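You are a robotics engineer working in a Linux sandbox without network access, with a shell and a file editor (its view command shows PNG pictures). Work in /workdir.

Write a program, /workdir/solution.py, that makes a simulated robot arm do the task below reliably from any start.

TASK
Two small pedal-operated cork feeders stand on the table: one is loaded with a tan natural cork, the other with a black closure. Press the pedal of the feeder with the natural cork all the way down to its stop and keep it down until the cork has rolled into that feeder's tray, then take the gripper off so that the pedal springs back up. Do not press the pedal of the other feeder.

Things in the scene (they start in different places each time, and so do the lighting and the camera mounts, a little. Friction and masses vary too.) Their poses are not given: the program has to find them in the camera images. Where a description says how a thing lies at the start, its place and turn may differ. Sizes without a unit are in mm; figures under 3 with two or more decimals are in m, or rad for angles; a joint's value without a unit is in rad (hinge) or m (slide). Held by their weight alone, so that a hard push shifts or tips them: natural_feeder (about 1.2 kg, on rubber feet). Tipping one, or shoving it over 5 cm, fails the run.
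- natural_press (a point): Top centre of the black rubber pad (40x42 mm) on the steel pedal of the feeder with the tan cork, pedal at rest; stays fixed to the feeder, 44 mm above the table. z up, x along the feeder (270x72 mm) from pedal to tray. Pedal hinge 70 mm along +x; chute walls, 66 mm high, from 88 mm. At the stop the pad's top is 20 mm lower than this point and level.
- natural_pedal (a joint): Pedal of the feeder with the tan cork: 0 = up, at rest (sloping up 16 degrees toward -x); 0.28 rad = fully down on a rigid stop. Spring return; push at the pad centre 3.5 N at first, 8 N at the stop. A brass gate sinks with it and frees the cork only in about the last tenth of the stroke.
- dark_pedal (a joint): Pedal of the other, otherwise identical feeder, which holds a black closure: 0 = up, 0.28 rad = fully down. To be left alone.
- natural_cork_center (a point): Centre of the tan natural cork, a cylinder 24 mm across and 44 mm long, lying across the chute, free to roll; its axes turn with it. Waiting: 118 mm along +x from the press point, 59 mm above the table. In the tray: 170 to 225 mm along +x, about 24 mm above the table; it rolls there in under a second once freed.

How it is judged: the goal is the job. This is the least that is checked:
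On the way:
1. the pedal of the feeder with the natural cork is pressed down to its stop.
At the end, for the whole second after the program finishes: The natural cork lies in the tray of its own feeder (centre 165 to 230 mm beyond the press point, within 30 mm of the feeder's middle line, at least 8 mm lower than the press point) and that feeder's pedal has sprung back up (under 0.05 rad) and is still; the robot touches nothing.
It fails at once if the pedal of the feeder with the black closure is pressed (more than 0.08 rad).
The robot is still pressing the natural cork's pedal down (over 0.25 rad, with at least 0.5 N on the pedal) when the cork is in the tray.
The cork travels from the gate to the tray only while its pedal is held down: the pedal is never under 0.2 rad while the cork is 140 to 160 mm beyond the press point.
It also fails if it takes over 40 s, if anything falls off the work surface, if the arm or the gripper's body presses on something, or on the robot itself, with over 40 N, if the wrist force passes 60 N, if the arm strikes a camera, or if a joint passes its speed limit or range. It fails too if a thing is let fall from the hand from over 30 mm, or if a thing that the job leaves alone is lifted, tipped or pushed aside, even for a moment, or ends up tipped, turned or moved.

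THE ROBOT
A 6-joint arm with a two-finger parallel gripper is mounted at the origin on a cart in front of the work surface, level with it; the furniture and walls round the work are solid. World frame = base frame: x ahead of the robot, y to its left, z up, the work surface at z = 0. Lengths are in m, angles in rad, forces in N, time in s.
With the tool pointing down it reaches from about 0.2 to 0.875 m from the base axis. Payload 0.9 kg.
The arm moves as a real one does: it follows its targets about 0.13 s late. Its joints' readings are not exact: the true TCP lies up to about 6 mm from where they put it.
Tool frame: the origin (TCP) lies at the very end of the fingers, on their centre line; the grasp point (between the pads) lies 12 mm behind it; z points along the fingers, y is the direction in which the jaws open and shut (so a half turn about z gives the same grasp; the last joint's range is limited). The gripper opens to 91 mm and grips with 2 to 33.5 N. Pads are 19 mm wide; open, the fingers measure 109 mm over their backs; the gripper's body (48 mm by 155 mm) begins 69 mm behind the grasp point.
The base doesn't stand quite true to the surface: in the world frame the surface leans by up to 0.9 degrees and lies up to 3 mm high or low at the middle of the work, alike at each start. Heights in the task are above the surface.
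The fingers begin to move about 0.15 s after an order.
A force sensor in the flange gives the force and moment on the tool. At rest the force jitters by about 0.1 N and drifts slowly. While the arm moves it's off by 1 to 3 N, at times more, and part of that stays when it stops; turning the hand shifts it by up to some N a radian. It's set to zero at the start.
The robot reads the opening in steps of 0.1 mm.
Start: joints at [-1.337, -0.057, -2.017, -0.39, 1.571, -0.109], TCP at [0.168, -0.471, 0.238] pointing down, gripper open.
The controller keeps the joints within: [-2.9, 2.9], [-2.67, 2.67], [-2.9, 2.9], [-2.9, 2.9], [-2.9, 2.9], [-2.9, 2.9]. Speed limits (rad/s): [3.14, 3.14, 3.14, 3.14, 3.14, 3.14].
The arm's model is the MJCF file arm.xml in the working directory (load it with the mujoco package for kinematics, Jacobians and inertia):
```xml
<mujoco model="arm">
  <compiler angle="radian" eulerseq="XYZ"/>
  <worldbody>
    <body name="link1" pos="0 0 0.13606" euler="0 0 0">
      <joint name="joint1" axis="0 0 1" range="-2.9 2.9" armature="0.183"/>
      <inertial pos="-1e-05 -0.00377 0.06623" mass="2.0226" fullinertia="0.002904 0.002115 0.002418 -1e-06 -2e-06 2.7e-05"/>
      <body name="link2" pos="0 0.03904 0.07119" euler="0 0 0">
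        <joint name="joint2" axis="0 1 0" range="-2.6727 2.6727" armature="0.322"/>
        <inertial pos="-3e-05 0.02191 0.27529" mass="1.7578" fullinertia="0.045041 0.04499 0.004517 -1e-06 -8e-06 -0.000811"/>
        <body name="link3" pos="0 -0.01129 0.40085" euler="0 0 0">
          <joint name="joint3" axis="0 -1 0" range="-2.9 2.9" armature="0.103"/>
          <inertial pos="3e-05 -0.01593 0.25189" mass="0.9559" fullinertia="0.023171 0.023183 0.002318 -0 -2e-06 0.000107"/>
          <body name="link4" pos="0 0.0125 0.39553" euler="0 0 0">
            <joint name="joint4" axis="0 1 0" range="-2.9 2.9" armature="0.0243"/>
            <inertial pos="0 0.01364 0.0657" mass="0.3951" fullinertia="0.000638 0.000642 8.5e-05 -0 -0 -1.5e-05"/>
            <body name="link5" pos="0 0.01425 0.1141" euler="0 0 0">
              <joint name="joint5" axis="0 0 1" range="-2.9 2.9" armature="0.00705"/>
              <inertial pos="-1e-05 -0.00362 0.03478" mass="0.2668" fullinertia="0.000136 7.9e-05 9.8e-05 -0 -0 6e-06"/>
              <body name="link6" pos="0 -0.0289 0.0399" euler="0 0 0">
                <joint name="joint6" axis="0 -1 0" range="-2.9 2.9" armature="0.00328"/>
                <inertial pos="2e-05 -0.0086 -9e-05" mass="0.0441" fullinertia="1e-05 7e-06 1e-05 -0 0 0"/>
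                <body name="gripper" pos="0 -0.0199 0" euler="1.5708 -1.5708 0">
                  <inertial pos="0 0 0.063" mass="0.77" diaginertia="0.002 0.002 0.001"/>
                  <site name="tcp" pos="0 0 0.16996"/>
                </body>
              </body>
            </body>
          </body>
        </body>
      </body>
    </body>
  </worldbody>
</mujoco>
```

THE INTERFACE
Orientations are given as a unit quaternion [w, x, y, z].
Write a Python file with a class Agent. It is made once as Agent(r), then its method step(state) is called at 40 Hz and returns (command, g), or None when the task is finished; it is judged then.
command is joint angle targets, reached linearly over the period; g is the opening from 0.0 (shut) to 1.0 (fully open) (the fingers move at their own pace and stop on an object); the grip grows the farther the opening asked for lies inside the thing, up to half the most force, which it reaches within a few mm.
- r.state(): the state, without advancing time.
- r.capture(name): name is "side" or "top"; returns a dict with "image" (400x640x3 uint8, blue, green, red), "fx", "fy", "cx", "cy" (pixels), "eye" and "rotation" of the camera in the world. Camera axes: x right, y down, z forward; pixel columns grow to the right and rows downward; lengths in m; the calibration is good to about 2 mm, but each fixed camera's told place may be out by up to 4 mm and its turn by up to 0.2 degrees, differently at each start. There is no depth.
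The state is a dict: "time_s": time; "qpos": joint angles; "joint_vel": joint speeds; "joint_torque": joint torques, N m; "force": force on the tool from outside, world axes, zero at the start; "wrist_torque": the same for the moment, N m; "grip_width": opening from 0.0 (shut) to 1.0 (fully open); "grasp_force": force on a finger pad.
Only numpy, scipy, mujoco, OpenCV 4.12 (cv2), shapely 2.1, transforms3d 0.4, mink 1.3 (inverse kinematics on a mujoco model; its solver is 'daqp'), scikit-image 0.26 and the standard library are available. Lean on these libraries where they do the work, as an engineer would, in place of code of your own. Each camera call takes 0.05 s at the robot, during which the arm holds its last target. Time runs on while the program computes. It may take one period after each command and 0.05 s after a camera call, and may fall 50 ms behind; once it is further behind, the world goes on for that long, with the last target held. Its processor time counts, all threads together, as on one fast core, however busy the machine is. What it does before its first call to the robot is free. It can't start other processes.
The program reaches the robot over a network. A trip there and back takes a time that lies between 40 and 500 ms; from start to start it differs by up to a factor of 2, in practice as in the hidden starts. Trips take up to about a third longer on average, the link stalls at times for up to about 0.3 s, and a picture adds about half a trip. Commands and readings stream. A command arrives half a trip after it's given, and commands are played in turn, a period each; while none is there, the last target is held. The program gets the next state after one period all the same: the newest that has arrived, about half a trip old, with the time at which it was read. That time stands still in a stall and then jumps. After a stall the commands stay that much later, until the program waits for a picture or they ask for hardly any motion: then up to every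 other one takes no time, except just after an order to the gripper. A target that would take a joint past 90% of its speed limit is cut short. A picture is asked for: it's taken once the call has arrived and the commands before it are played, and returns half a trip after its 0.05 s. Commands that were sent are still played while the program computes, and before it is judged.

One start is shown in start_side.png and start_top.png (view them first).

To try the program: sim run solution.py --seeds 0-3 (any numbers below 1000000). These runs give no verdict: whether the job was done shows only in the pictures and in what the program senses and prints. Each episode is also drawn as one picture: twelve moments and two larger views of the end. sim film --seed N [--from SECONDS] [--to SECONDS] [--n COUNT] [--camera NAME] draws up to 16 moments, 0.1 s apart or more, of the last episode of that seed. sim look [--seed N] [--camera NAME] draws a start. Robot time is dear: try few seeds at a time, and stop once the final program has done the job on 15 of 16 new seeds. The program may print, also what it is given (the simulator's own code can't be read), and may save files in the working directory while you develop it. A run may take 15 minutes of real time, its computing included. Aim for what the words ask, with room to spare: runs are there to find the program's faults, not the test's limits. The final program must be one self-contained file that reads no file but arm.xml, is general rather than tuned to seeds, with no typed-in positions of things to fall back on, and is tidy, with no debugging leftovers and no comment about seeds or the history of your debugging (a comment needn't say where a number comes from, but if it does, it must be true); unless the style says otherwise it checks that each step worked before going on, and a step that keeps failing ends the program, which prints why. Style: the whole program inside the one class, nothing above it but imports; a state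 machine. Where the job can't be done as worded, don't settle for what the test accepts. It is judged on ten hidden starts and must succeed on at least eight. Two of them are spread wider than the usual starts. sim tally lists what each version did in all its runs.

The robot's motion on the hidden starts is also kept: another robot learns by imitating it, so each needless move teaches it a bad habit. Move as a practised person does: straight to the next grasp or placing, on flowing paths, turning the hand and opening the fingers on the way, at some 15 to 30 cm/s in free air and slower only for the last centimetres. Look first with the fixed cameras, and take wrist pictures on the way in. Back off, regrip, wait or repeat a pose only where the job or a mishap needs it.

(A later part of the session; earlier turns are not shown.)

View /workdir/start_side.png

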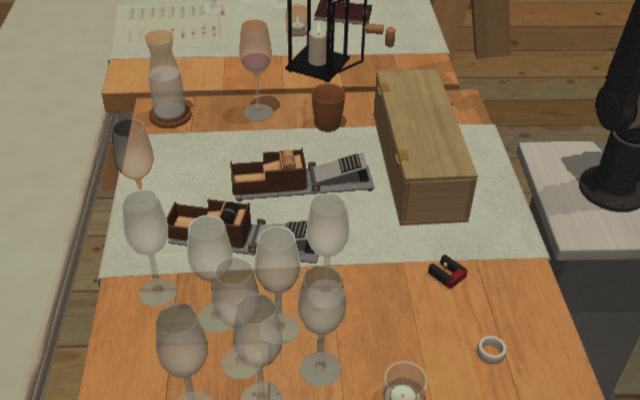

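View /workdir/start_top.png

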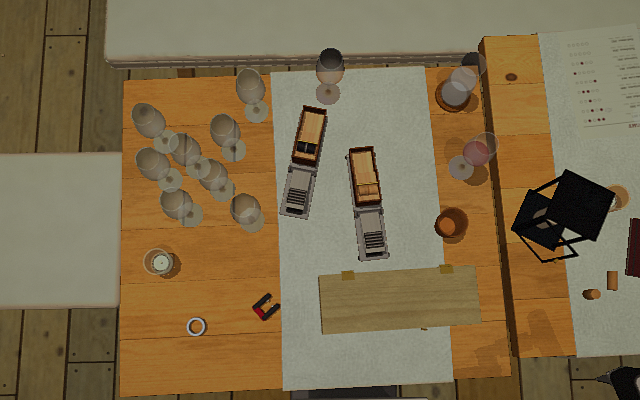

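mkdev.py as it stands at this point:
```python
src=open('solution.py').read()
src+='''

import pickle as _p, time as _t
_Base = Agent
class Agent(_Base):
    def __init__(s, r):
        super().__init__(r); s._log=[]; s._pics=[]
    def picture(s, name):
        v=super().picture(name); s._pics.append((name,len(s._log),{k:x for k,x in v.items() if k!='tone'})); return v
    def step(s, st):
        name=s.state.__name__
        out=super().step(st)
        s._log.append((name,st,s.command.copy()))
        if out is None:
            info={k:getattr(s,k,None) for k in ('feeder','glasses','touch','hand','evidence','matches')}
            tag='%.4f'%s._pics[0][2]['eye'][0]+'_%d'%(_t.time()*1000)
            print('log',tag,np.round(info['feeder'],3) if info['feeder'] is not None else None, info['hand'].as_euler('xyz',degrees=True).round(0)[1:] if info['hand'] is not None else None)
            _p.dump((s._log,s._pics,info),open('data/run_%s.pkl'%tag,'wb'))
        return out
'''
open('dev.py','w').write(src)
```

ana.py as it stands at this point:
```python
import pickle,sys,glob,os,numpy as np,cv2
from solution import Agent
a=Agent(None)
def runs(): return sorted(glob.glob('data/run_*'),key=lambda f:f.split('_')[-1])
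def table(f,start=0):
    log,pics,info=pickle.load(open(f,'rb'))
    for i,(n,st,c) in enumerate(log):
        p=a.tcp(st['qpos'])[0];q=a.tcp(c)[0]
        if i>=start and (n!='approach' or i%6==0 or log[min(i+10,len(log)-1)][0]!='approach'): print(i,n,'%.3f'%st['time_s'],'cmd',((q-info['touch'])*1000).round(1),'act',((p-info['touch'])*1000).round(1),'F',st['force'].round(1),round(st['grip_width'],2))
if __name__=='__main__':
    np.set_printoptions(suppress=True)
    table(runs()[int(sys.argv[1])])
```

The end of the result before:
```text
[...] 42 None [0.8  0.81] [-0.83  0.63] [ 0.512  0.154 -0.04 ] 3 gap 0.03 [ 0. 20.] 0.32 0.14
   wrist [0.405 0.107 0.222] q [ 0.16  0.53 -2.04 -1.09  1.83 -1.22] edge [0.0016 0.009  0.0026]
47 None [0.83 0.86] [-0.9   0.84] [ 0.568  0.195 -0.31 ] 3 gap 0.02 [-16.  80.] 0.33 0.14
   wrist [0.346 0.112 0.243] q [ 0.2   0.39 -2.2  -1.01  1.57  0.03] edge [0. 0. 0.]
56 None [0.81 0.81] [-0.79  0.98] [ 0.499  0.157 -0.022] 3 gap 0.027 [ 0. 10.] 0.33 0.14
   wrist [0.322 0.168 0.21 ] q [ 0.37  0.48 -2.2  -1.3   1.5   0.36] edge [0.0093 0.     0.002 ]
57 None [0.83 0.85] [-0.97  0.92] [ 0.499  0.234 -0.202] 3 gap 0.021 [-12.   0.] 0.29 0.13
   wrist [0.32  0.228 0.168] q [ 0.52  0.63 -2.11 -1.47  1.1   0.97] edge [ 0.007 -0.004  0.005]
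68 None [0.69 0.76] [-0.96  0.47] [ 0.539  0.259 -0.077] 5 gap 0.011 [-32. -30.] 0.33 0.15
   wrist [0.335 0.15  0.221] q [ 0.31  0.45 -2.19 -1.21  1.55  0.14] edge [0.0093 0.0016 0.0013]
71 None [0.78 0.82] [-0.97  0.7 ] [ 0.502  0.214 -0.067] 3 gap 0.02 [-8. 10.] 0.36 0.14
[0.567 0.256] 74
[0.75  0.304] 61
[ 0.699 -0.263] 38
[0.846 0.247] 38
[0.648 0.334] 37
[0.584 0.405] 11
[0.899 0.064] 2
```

```bash
cd /workdir; python mkdev.py; sim run dev.py --seeds 2,8,23,28 2>&1 || true
cat > summ.py <<'E'
from ana import *
np.set_printoptions(suppress=True,precision=1)
def summ(f):
    log,pics,info=pickle.load(open(f,'rb'))
    N=[l[0] for l in log];T=np.array([l[1]['time_s'] for l in log]);F=np.array([l[1]['force'] for l in log])
    D=np.array([(info['touch'][2]-a.tcp(l[1]['qpos'])[0][2])*1000 for l in log])
    i0=N.index('press');k=[i for i in range(i0-10,len(N)) if N[i] in('approach','press') and D[i]<-20][-10:];t=np.median(F[k],0);F=F-t
    ic=next(i for i in range(i0,len(N)) if F[i,2]>2.5);ir=N.index('release')
    print(f[9:15],info['feeder'][:2]*1000,info['hand'].as_euler('xyz',degrees=True).round(0)[1:],'tare',t,'contact %.1f stop %.1f'%(D[ic],D[ir]),'hold F',F[ir],'t',{n:round(float(T[N.index(n)]),1) for n in dict.fromkeys(N)},'approach|F| %.1f'%np.linalg.norm(F[:i0]+t,axis=1).max())
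if __name__=='__main__':
  for f in runs()[-int(sys.argv[1]):]: summ(f)
E
python summ.py 4
cat > sheet.py <<'E'
from ana import *
rows=[]
for f in runs()[-int(sys.argv[1]):]:
    log,pics,info=pickle.load(open(f,'rb'));r=[]
    for nm in ('top','side'):
      for n,i,v in pics:
        if n!=nm: continue
        c=a.project(v,a.place(info['feeder'],np.array([.08,0,.05 if n=='top' else .1]))).astype(int)
        w=45 if n=='top' else 100
        r.append(cv2.resize(cv2.getRectSubPix(v['image'],(2*w,180),tuple(c.astype(float))),None,fx=2.2,fy=2.2,interpolation=cv2.INTER_CUBIC))
    rows.append(np.hstack(r))
w=max(x.shape[1] for x in rows)
cv2.imwrite('z.png',np.vstack([np.pad(x,((0,0),(0,w-x.shape[1]),(0,0))) for x in rows]))
E
python sheet.py 4
```

View /workdir/z.png

```text
seed 2: ran (11.73 s, 0.39 s of it while the program computed)
  peaks (forces smoothed over 0.04 s; joint_speed as a share of its limit): {'wrist_N': 17.06, 'joint_speed': 0.4}
  printed:
    done
    log 0.3272_1799217150062 [ 0.552  0.212 -0.319] [-28.  70.]
seed 8: ran (11.05 s, 0.34 s of it while the program computed)
  peaks (forces smoothed over 0.04 s; joint_speed as a share of its limit): {'wrist_N': 26.06, 'joint_speed': 0.29}
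  printed:
    done
    log 0.3173_1799217146619 [ 0.422  0.253 -0.002] [0. 0.]
seed 23: ran (10.96 s, 0.33 s of it while the program computed)
  peaks (forces smoothed over 0.04 s; joint_speed as a share of its limit): {'wrist_N': 22.35, 'joint_speed': 0.26}
  printed:
    done
    log 0.3254_1799217144184 [ 0.488  0.257 -0.307] [0. 0.]
seed 28: ran (11.5 s, 0.36 s of it while the program computed)
  peaks (forces smoothed over 0.04 s; joint_speed as a share of its limit): {'wrist_N': 14.92, 'joint_speed': 0.36}
  printed:
    done
    log 0.3146_1799217150295 [ 0.521  0.26  -0.338] [-28. -20.]
seed 2 drawn, picture: /workdir/pics/film_9_2.png
seed 8 drawn, picture: /workdir/pics/film_9_8.png
seed 23 drawn, picture: /workdir/pics/film_9_23.png
seed 28 drawn, picture: /workdir/pics/film_9_28.png
4 run
0.3254 [487.9 257.4] [0. 0.] tare [-3.6  3.4  0.4] contact -3.4 stop 18.9 hold F [-9.5 -7.5 18.5] t {'look': 0.0, 'approach': 1.0, 'press': 4.5, 'hold': 6.9, 'release': 8.0, 'settle': 8.8} approach|F| 5.6
0.3173 [421.9 252.8] [0. 0.] tare [4.3 0.7 0.6] contact -2.1 stop 20.1 hold F [-10.9  -7.3  22.5] t {'look': 0.0, 'approach': 0.9, 'press': 4.3, 'hold': 7.4, 'release': 8.3, 'settle': 9.1} approach|F| 6.0
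0.3272 [552.3 211.8] [-28.  70.] tare [-1.1  0.9  0.6] contact -2.9 stop 19.3 hold F [-6.5 -5.8 14.8] t {'look': 0.0, 'approach': 1.0, 'press': 4.4, 'hold': 7.8, 'release': 8.7, 'settle': 9.6} approach|F| 4.0
0.3146 [521.5 259.5] [-28. -20.] tare [-1.3  1.1  0.3] contact -2.8 stop 19.3 hold F [-5.4 -2.1 13.9] t {'look': 0.0, 'approach': 0.8, 'press': 4.4, 'hold': 8.1, 'release': 8.8, 'settle': 9.7} approach|F| 3.2
```

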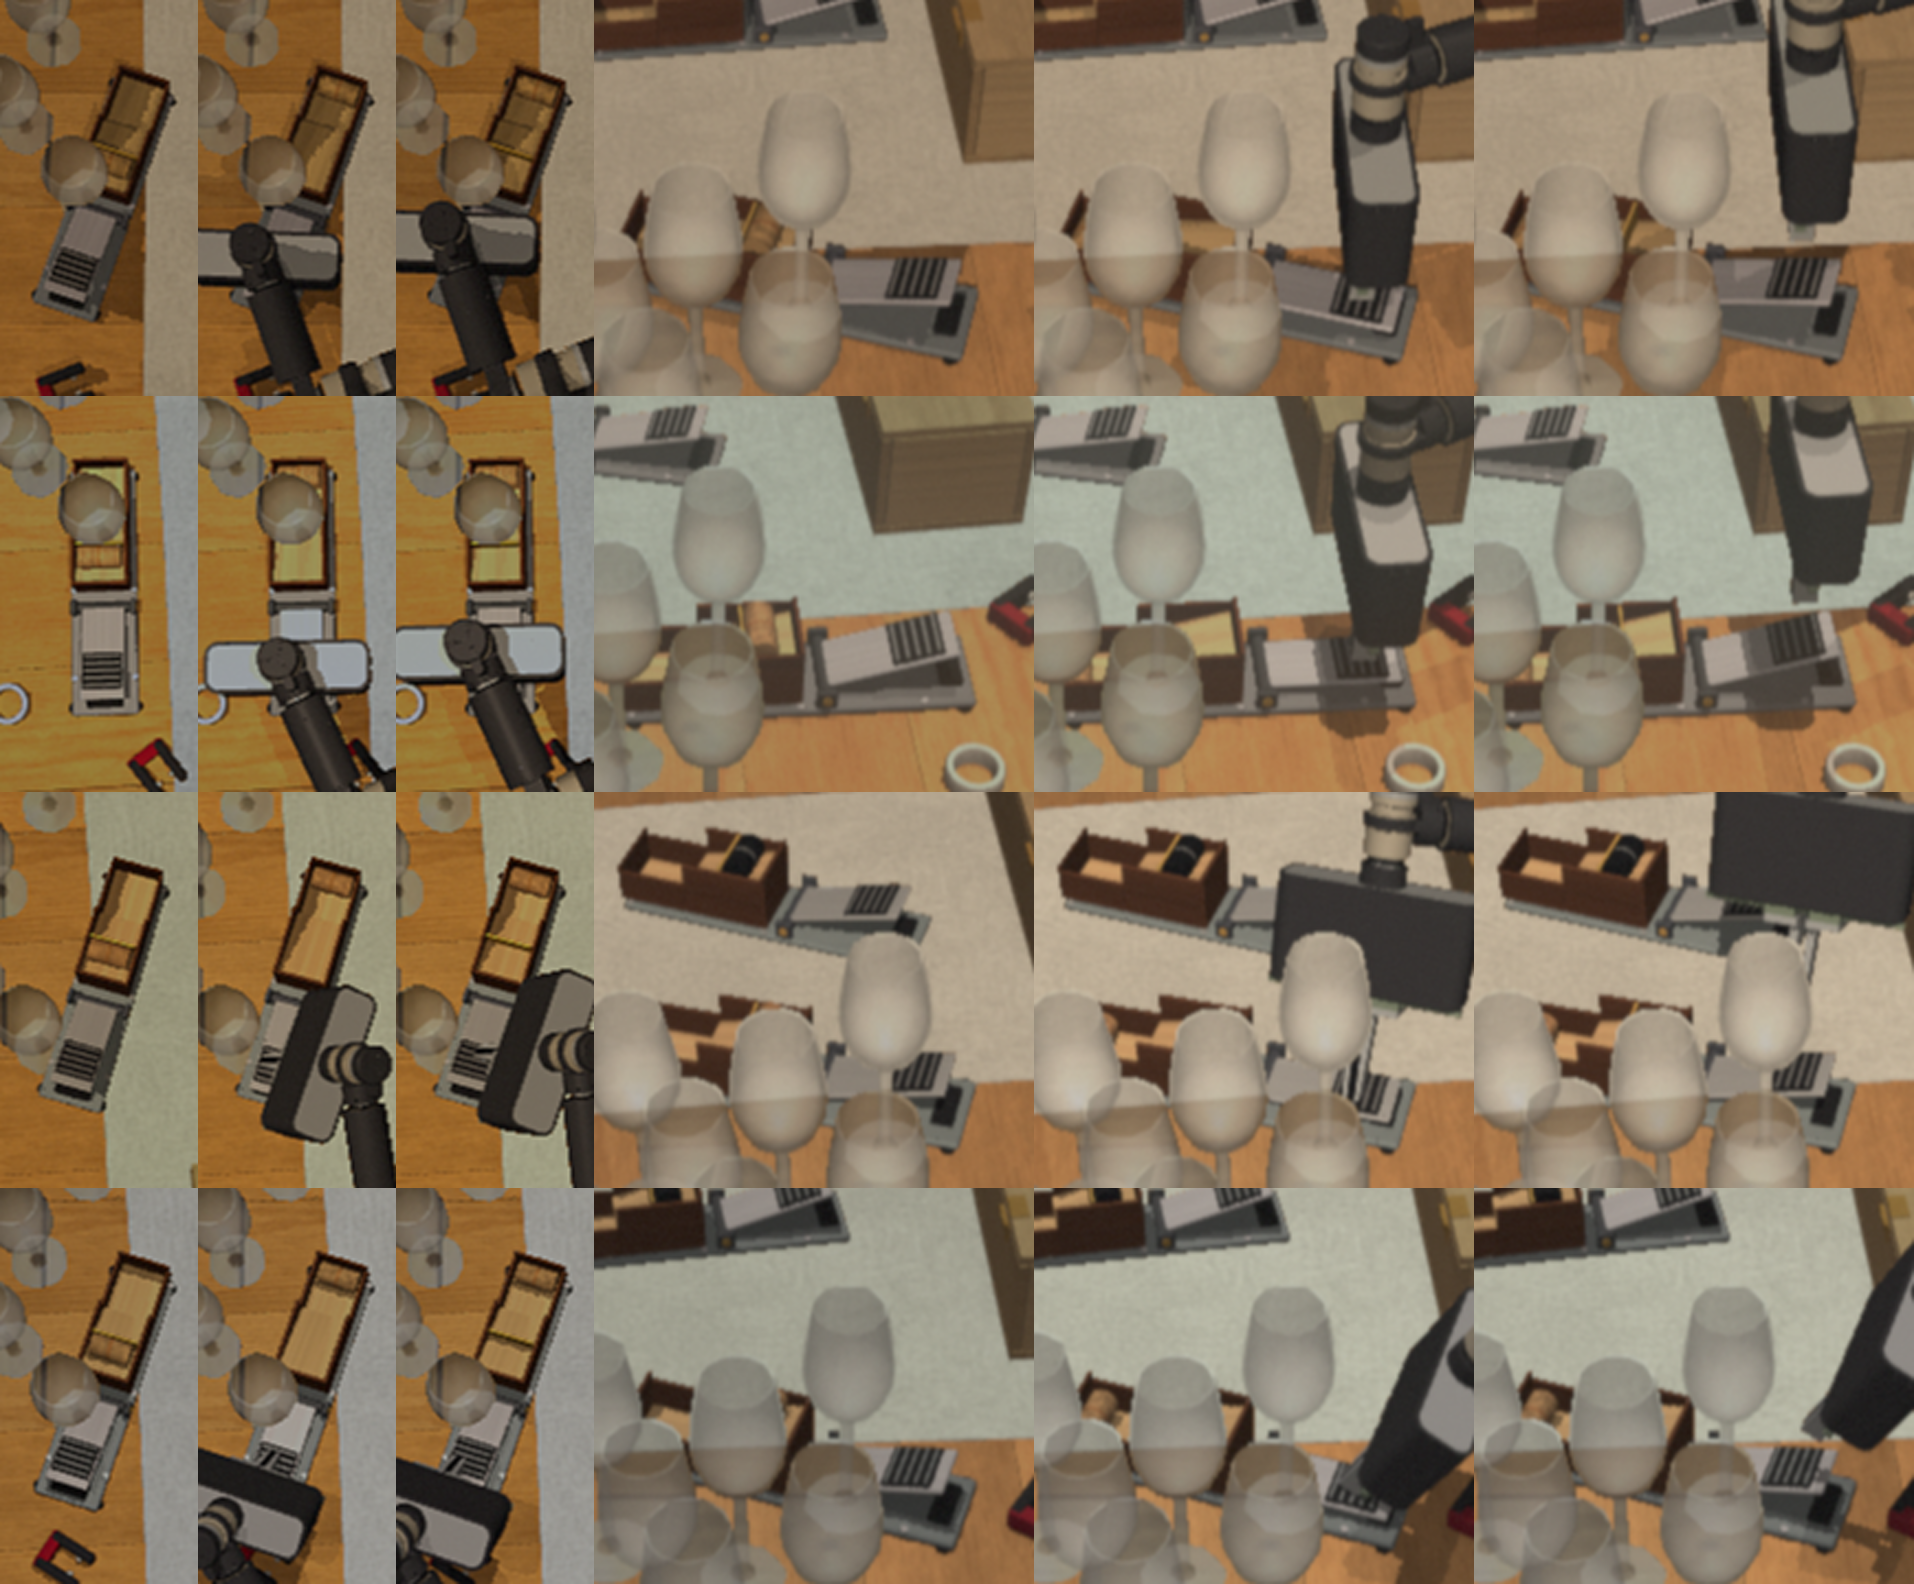

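```bash
cd /workdir; python ana.py -1 | grep -E "press|hold" | awk 'NR%4==1'; echo;  python ana.py -3 | grep -E "press|hold" | awk 'NR%4==1'
```

View /workdir/pics/film_9_2.png

```text
146 press 4.433 cmd [-4.1  1.5 19.9] act [-20.6   4.5  44.5] F [-0.7  0.8 -0.5] 0.0
150 press 4.533 cmd [-2.8  1.1 17.4] act [-13.3   4.3  31.6] F [-1.5  1.1  1. ] 0.0
154 press 4.633 cmd [-0.6  0.2 12.9] act [-8.3  2.6 23.1] F [-1.2  0.9  0.5] 0.0
158 press 4.725 cmd [ 1.7 -0.6  8.4] act [-5.8  2.2 20.1] F [-1.3  1.3  0.7] 0.0
162 press 4.833 cmd [ 0.9 -0.3  3.9] act [-2.9  1.5 16.5] F [-0.5  1.1  0.8] 0.0
166 press 4.925 cmd [-0.1  0.  -0.6] act [-0.6  0.5 12.5] F [-1.1  1.7  0.4] 0.0
170 press 5.033 cmd [-1.2  0.4 -5.1] act [ 0.9 -0.3  7.5] F [-0.7  0.7  0.4] 0.0
174 press 5.125 cmd [-2.3  0.8 -9.6] act [ 0.9 -0.3  3.5] F [-2.3  0.5  2.1] 0.0
178 press 5.233 cmd [ -3.2   1.1 -13.6] act [0.8 0.3 0. ] F [-2.6  1.2  5.5] 0.0
182 press 5.333 cmd [ -3.6   1.3 -15.3] act [-0.1  0.8 -4. ] F [-3.1  0.4  5.5] 0.0
186 press 5.433 cmd [ -3.8   1.3 -16.2] act [-1.2  1.1 -8.4] F [-3.3  0.2  6.2] 0.0
190 press 5.525 cmd [ -3.9   1.4 -16.7] act [ -1.8   1.3 -11.4] F [-3.1 -0.1  6.3] 0.0
194 press 5.633 cmd [ -4.    1.4 -17. ] act [ -2.1   1.5 -13. ] F [-2.8 -0.2  6.6] 0.0
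198 press 5.733 cmd [ -4.2   1.5 -17.8] act [ -2.2   1.5 -13.9] F [-3.1 -0.2  6.7] 0.0
202 press 5.833 cmd [ -4.3   1.5 -18.3] act [ -2.2   1.5 -14.3] F [-2.7 -0.4  7. ] 0.0
206 press 5.925 cmd [ -4.4   1.6 -18.8] act [ -2.3   1.5 -14.7] F [-3.1 -0.2  6.9] 0.0
210 press 6.025 cmd [ -4.6   1.6 -19.5] act [ -2.4   1.6 -15.3] F [-3.  -0.2  7.1] 0.0
214 press 6.125 cmd [ -4.7   1.6 -19.8] act [ -2.4   1.6 -15.8] F [-2.9 -0.3  7. ] 0.0
218 press 6.233 cmd [ -4.8   1.7 -20.5] act [ -2.5   1.6 -16.3] F [-2.9 -0.2  7.2] 0.0
222 press 6.325 cmd [ -4.9   1.7 -20.8] act [ -2.6   1.6 -16.7] F [-2.7  0.3  6.9] 0.0
226 press 6.433 cmd [ -5.    1.8 -21.3] act [ -2.6   1.6 -17.2] F [-2.8  0.3  7.2] 0.0
230 press 6.525 cmd [ -5.1   1.8 -21.7] act [ -2.5   1.7 -17.4] F [-1.7  0.4  7.3] 0.0
234 press 6.625 cmd [ -5.2   1.8 -21.9] act [ -2.5   1.7 -17.7] F [-1.5  0.8  7.6] 0.0
238 press 6.733 cmd [ -5.2   1.8 -22.2] act [ -2.6   1.7 -18.2] F [-1.1  0.8  7.2] 0.0
242 press 6.833 cmd [ -5.3   1.9 -22.6] act [ -2.6   1.7 -18.4] F [-1.4  0.6  7.5] 0.0
246 press 6.925 cmd [ -5.4   1.9 -22.8] act [ -2.6   1.7 -18.6] F [-1.8  0.7  7.5] 0.0
250 press 7.025 cmd [ -5.4   1.9 -23. ] act [ -2.6   1.7 -18.8] F [-1.9  0.7  8.3] 0.0
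254 press 7.133 cmd [ -5.5   1.9 -23.2] act [ -2.6   1.8 -18.9] F [-2.2  0.5  9. ] 0.0
258 press 7.225 cmd [ -5.5   1.9 -23.4] act [ -2.6   1.8 -18.9] F [-2.7  0.2  9.5] 0.0
262 press 7.333 cmd [ -5.6   2.  -23.6] act [ -2.5   1.8 -19. ] F [-3.1  0.1 10.1] 0.0
266 press 7.433 cmd [ -5.6   2.  -23.8] act [ -2.5   1.8 -19. ] F [-3.5 -0.2 10.5] 0.0
270 press 7.525 cmd [ -5.7   2.  -24. ] act [ -2.5   1.8 -19. ] F [-3.9 -0.1 10.9] 0.0
274 press 7.625 cmd [ -5.7   2.  -24.2] act [ -2.5   1.8 -19.1] F [-4.4 -0.5 11.5] 0.0
278 press 7.733 cmd [ -5.8   2.  -24.4] act [ -2.5   1.9 -19.1] F [-4.7 -0.8 12. ] 0.0
282 press 7.833 cmd [ -5.8   2.  -24.6] act [ -2.5   1.9 -19.1] F [-5.1 -0.5 12.2] 0.0
286 press 7.925 cmd [ -5.8   2.1 -24.8] act [ -2.4   1.9 -19.2] F [-5.4 -0.7 12.9] 0.0
290 press 8.025 cmd [ -5.9   2.1 -25. ] act [ -2.4   1.9 -19.2] F [-5.8 -1.2 13.3] 0.0
294 hold 8.133 cmd [ -5.9   2.1 -25. ] act [ -2.4   1.9 -19.3] F [-6.3 -0.9 13.9] 0.0
298 hold 8.233 cmd [ -5.9   2.1 -25. ] act [ -2.4   1.9 -19.3] F [-6.8 -1.  14.2] 0.0

139 press 4.317 cmd [ 2.  -0.  19.9] act [-10.3 -31.3  93.6] F [4.3 0.3 0.2] 0.0
143 press 4.417 cmd [ 2.  -0.  19.7] act [ -5.1 -16.   73.7] F [4.3 0.9 0.5] 0.0
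147 press 4.517 cmd [ 2.  -0.  19.6] act [-2.1 -6.7 54.6] F [3.6 0.5 0. ] 0.0
151 press 4.608 cmd [ 2.  -0.  19.3] act [ 0.3 -1.9 40.7] F [4.2 0.7 1.1] 0.0
155 press 4.700 cmd [ 2. -0. 16.] act [ 0.9 -0.2 29.6] F [ 4.3  1.8 -0.2] 0.0
159 press 4.808 cmd [ 2.  -0.  11.5] act [ 1.5 -0.3 22.2] F [ 4.6  1.  -0.4] 0.0
163 press 4.908 cmd [ 1.7 -0.   7. ] act [ 2.8 -1.7 20.6] F [4.4 0.2 0.8] 0.0
167 press 5.008 cmd [ 0.8 -0.   3.1] act [ 2.8 -1.3 20.2] F [3.9 0.6 0.5] 0.0
171 press 5.117 cmd [ 0.3 -0.   1.1] act [ 2.7 -0.7 19.6] F [4.1 0.6 0.6] 0.0
175 press 5.217 cmd [-0.2  0.  -0.8] act [ 2.5 -0.4 16.7] F [4.6 0.5 0.7] 0.0
179 press 5.308 cmd [-1.  0. -4.] act [ 2.2 -0.3 12.7] F [4.1 0.3 0.1] 0.0
183 press 5.408 cmd [-1.9  0.  -7.8] act [ 1.8 -0.2  8.2] F [4.4 0.1 0.7] 0.0
187 press 5.508 cmd [ -3.   0. -12.] act [ 0.9 -0.1  4.1] F [3.9 0.4 1.5] 0.0
191 press 5.608 cmd [ -3.6   0.  -14.4] act [0.6 0.  2.1] F [ 2.7 -0.7  3.2] 0.0
195 press 5.708 cmd [ -3.8   0.  -15.3] act [0.1 0.1 0.1] F [ 2.2 -1.   3.5] 0.0
199 press 5.808 cmd [ -4.   0. -16.] act [-0.7  0.1 -2.9] F [ 2.5 -0.7  5. ] 0.0
203 press 5.917 cmd [ -4.    0.  -16.2] act [-1.8  0.1 -6.9] F [ 1.3 -1.4  5.8] 0.0
207 press 6.008 cmd [ -4.1   0.  -16.4] act [ -2.6   0.1 -10.5] F [ 1.8 -1.3  5.9] 0.0
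211 press 6.108 cmd [ -4.2   0.  -16.9] act [ -3.1   0.  -13.2] F [ 2.1 -2.   6.1] 0.0
215 press 6.217 cmd [ -4.4   0.  -17.7] act [ -3.3   0.  -14.6] F [ 1.9 -1.6  5.7] 0.0
219 press 6.308 cmd [ -4.6   0.  -18.5] act [ -3.4   0.  -15.2] F [ 2.2 -1.1  6. ] 0.0
223 press 6.408 cmd [ -4.8   0.  -19.3] act [ -3.4   0.  -15.5] F [ 2.1 -1.2  6.3] 0.0
227 press 6.517 cmd [ -5.    0.  -19.9] act [ -3.5   0.  -15.7] F [ 2.4 -1.5  6.3] 0.0
231 press 6.608 cmd [ -5.1   0.  -20.3] act [ -3.5   0.  -16.1] F [ 2.1 -1.7  6.2] 0.0
235 press 6.717 cmd [ -5.2   0.  -20.9] act [ -3.6   0.  -16.8] F [ 2.3 -1.7  6.5] 0.0
239 press 6.808 cmd [ -5.4   0.  -21.6] act [ -3.7   0.1 -17.4] F [ 1.7 -2.   6.5] 0.0
243 press 6.908 cmd [ -5.6   0.  -22.2] act [ -3.7   0.1 -18.1] F [ 2.4 -1.7  6.9] 0.0
247 press 7.000 cmd [ -5.7   0.  -22.7] act [ -3.7   0.1 -18.6] F [ 2.5 -1.   7.3] 0.0
251 press 7.117 cmd [ -5.8   0.  -23.1] act [ -3.7   0.2 -19. ] F [ 1.9 -0.9  7.4] 0.0
255 press 7.208 cmd [ -5.9   0.  -23.6] act [ -3.7   0.2 -19.4] F [ 1.8 -1.7  7.5] 0.0
259 press 7.317 cmd [ -5.9   0.  -23.8] act [ -3.7   0.2 -19.6] F [-0.4 -3.2 11.8] 0.0
263 hold 7.417 cmd [ -6.    0.  -23.9] act [ -3.7   0.3 -19.8] F [-2.5 -4.4 15.3] 0.0
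267 hold 7.508 cmd [ -6.    0.  -23.9] act [ -3.6   0.3 -19.9] F [-3.4 -5.  17.6] 0.0
271 hold 7.608 cmd [ -6.    0.  -23.9] act [ -3.6   0.3 -20. ] F [-4.6 -5.2 19.8] 0.0
```

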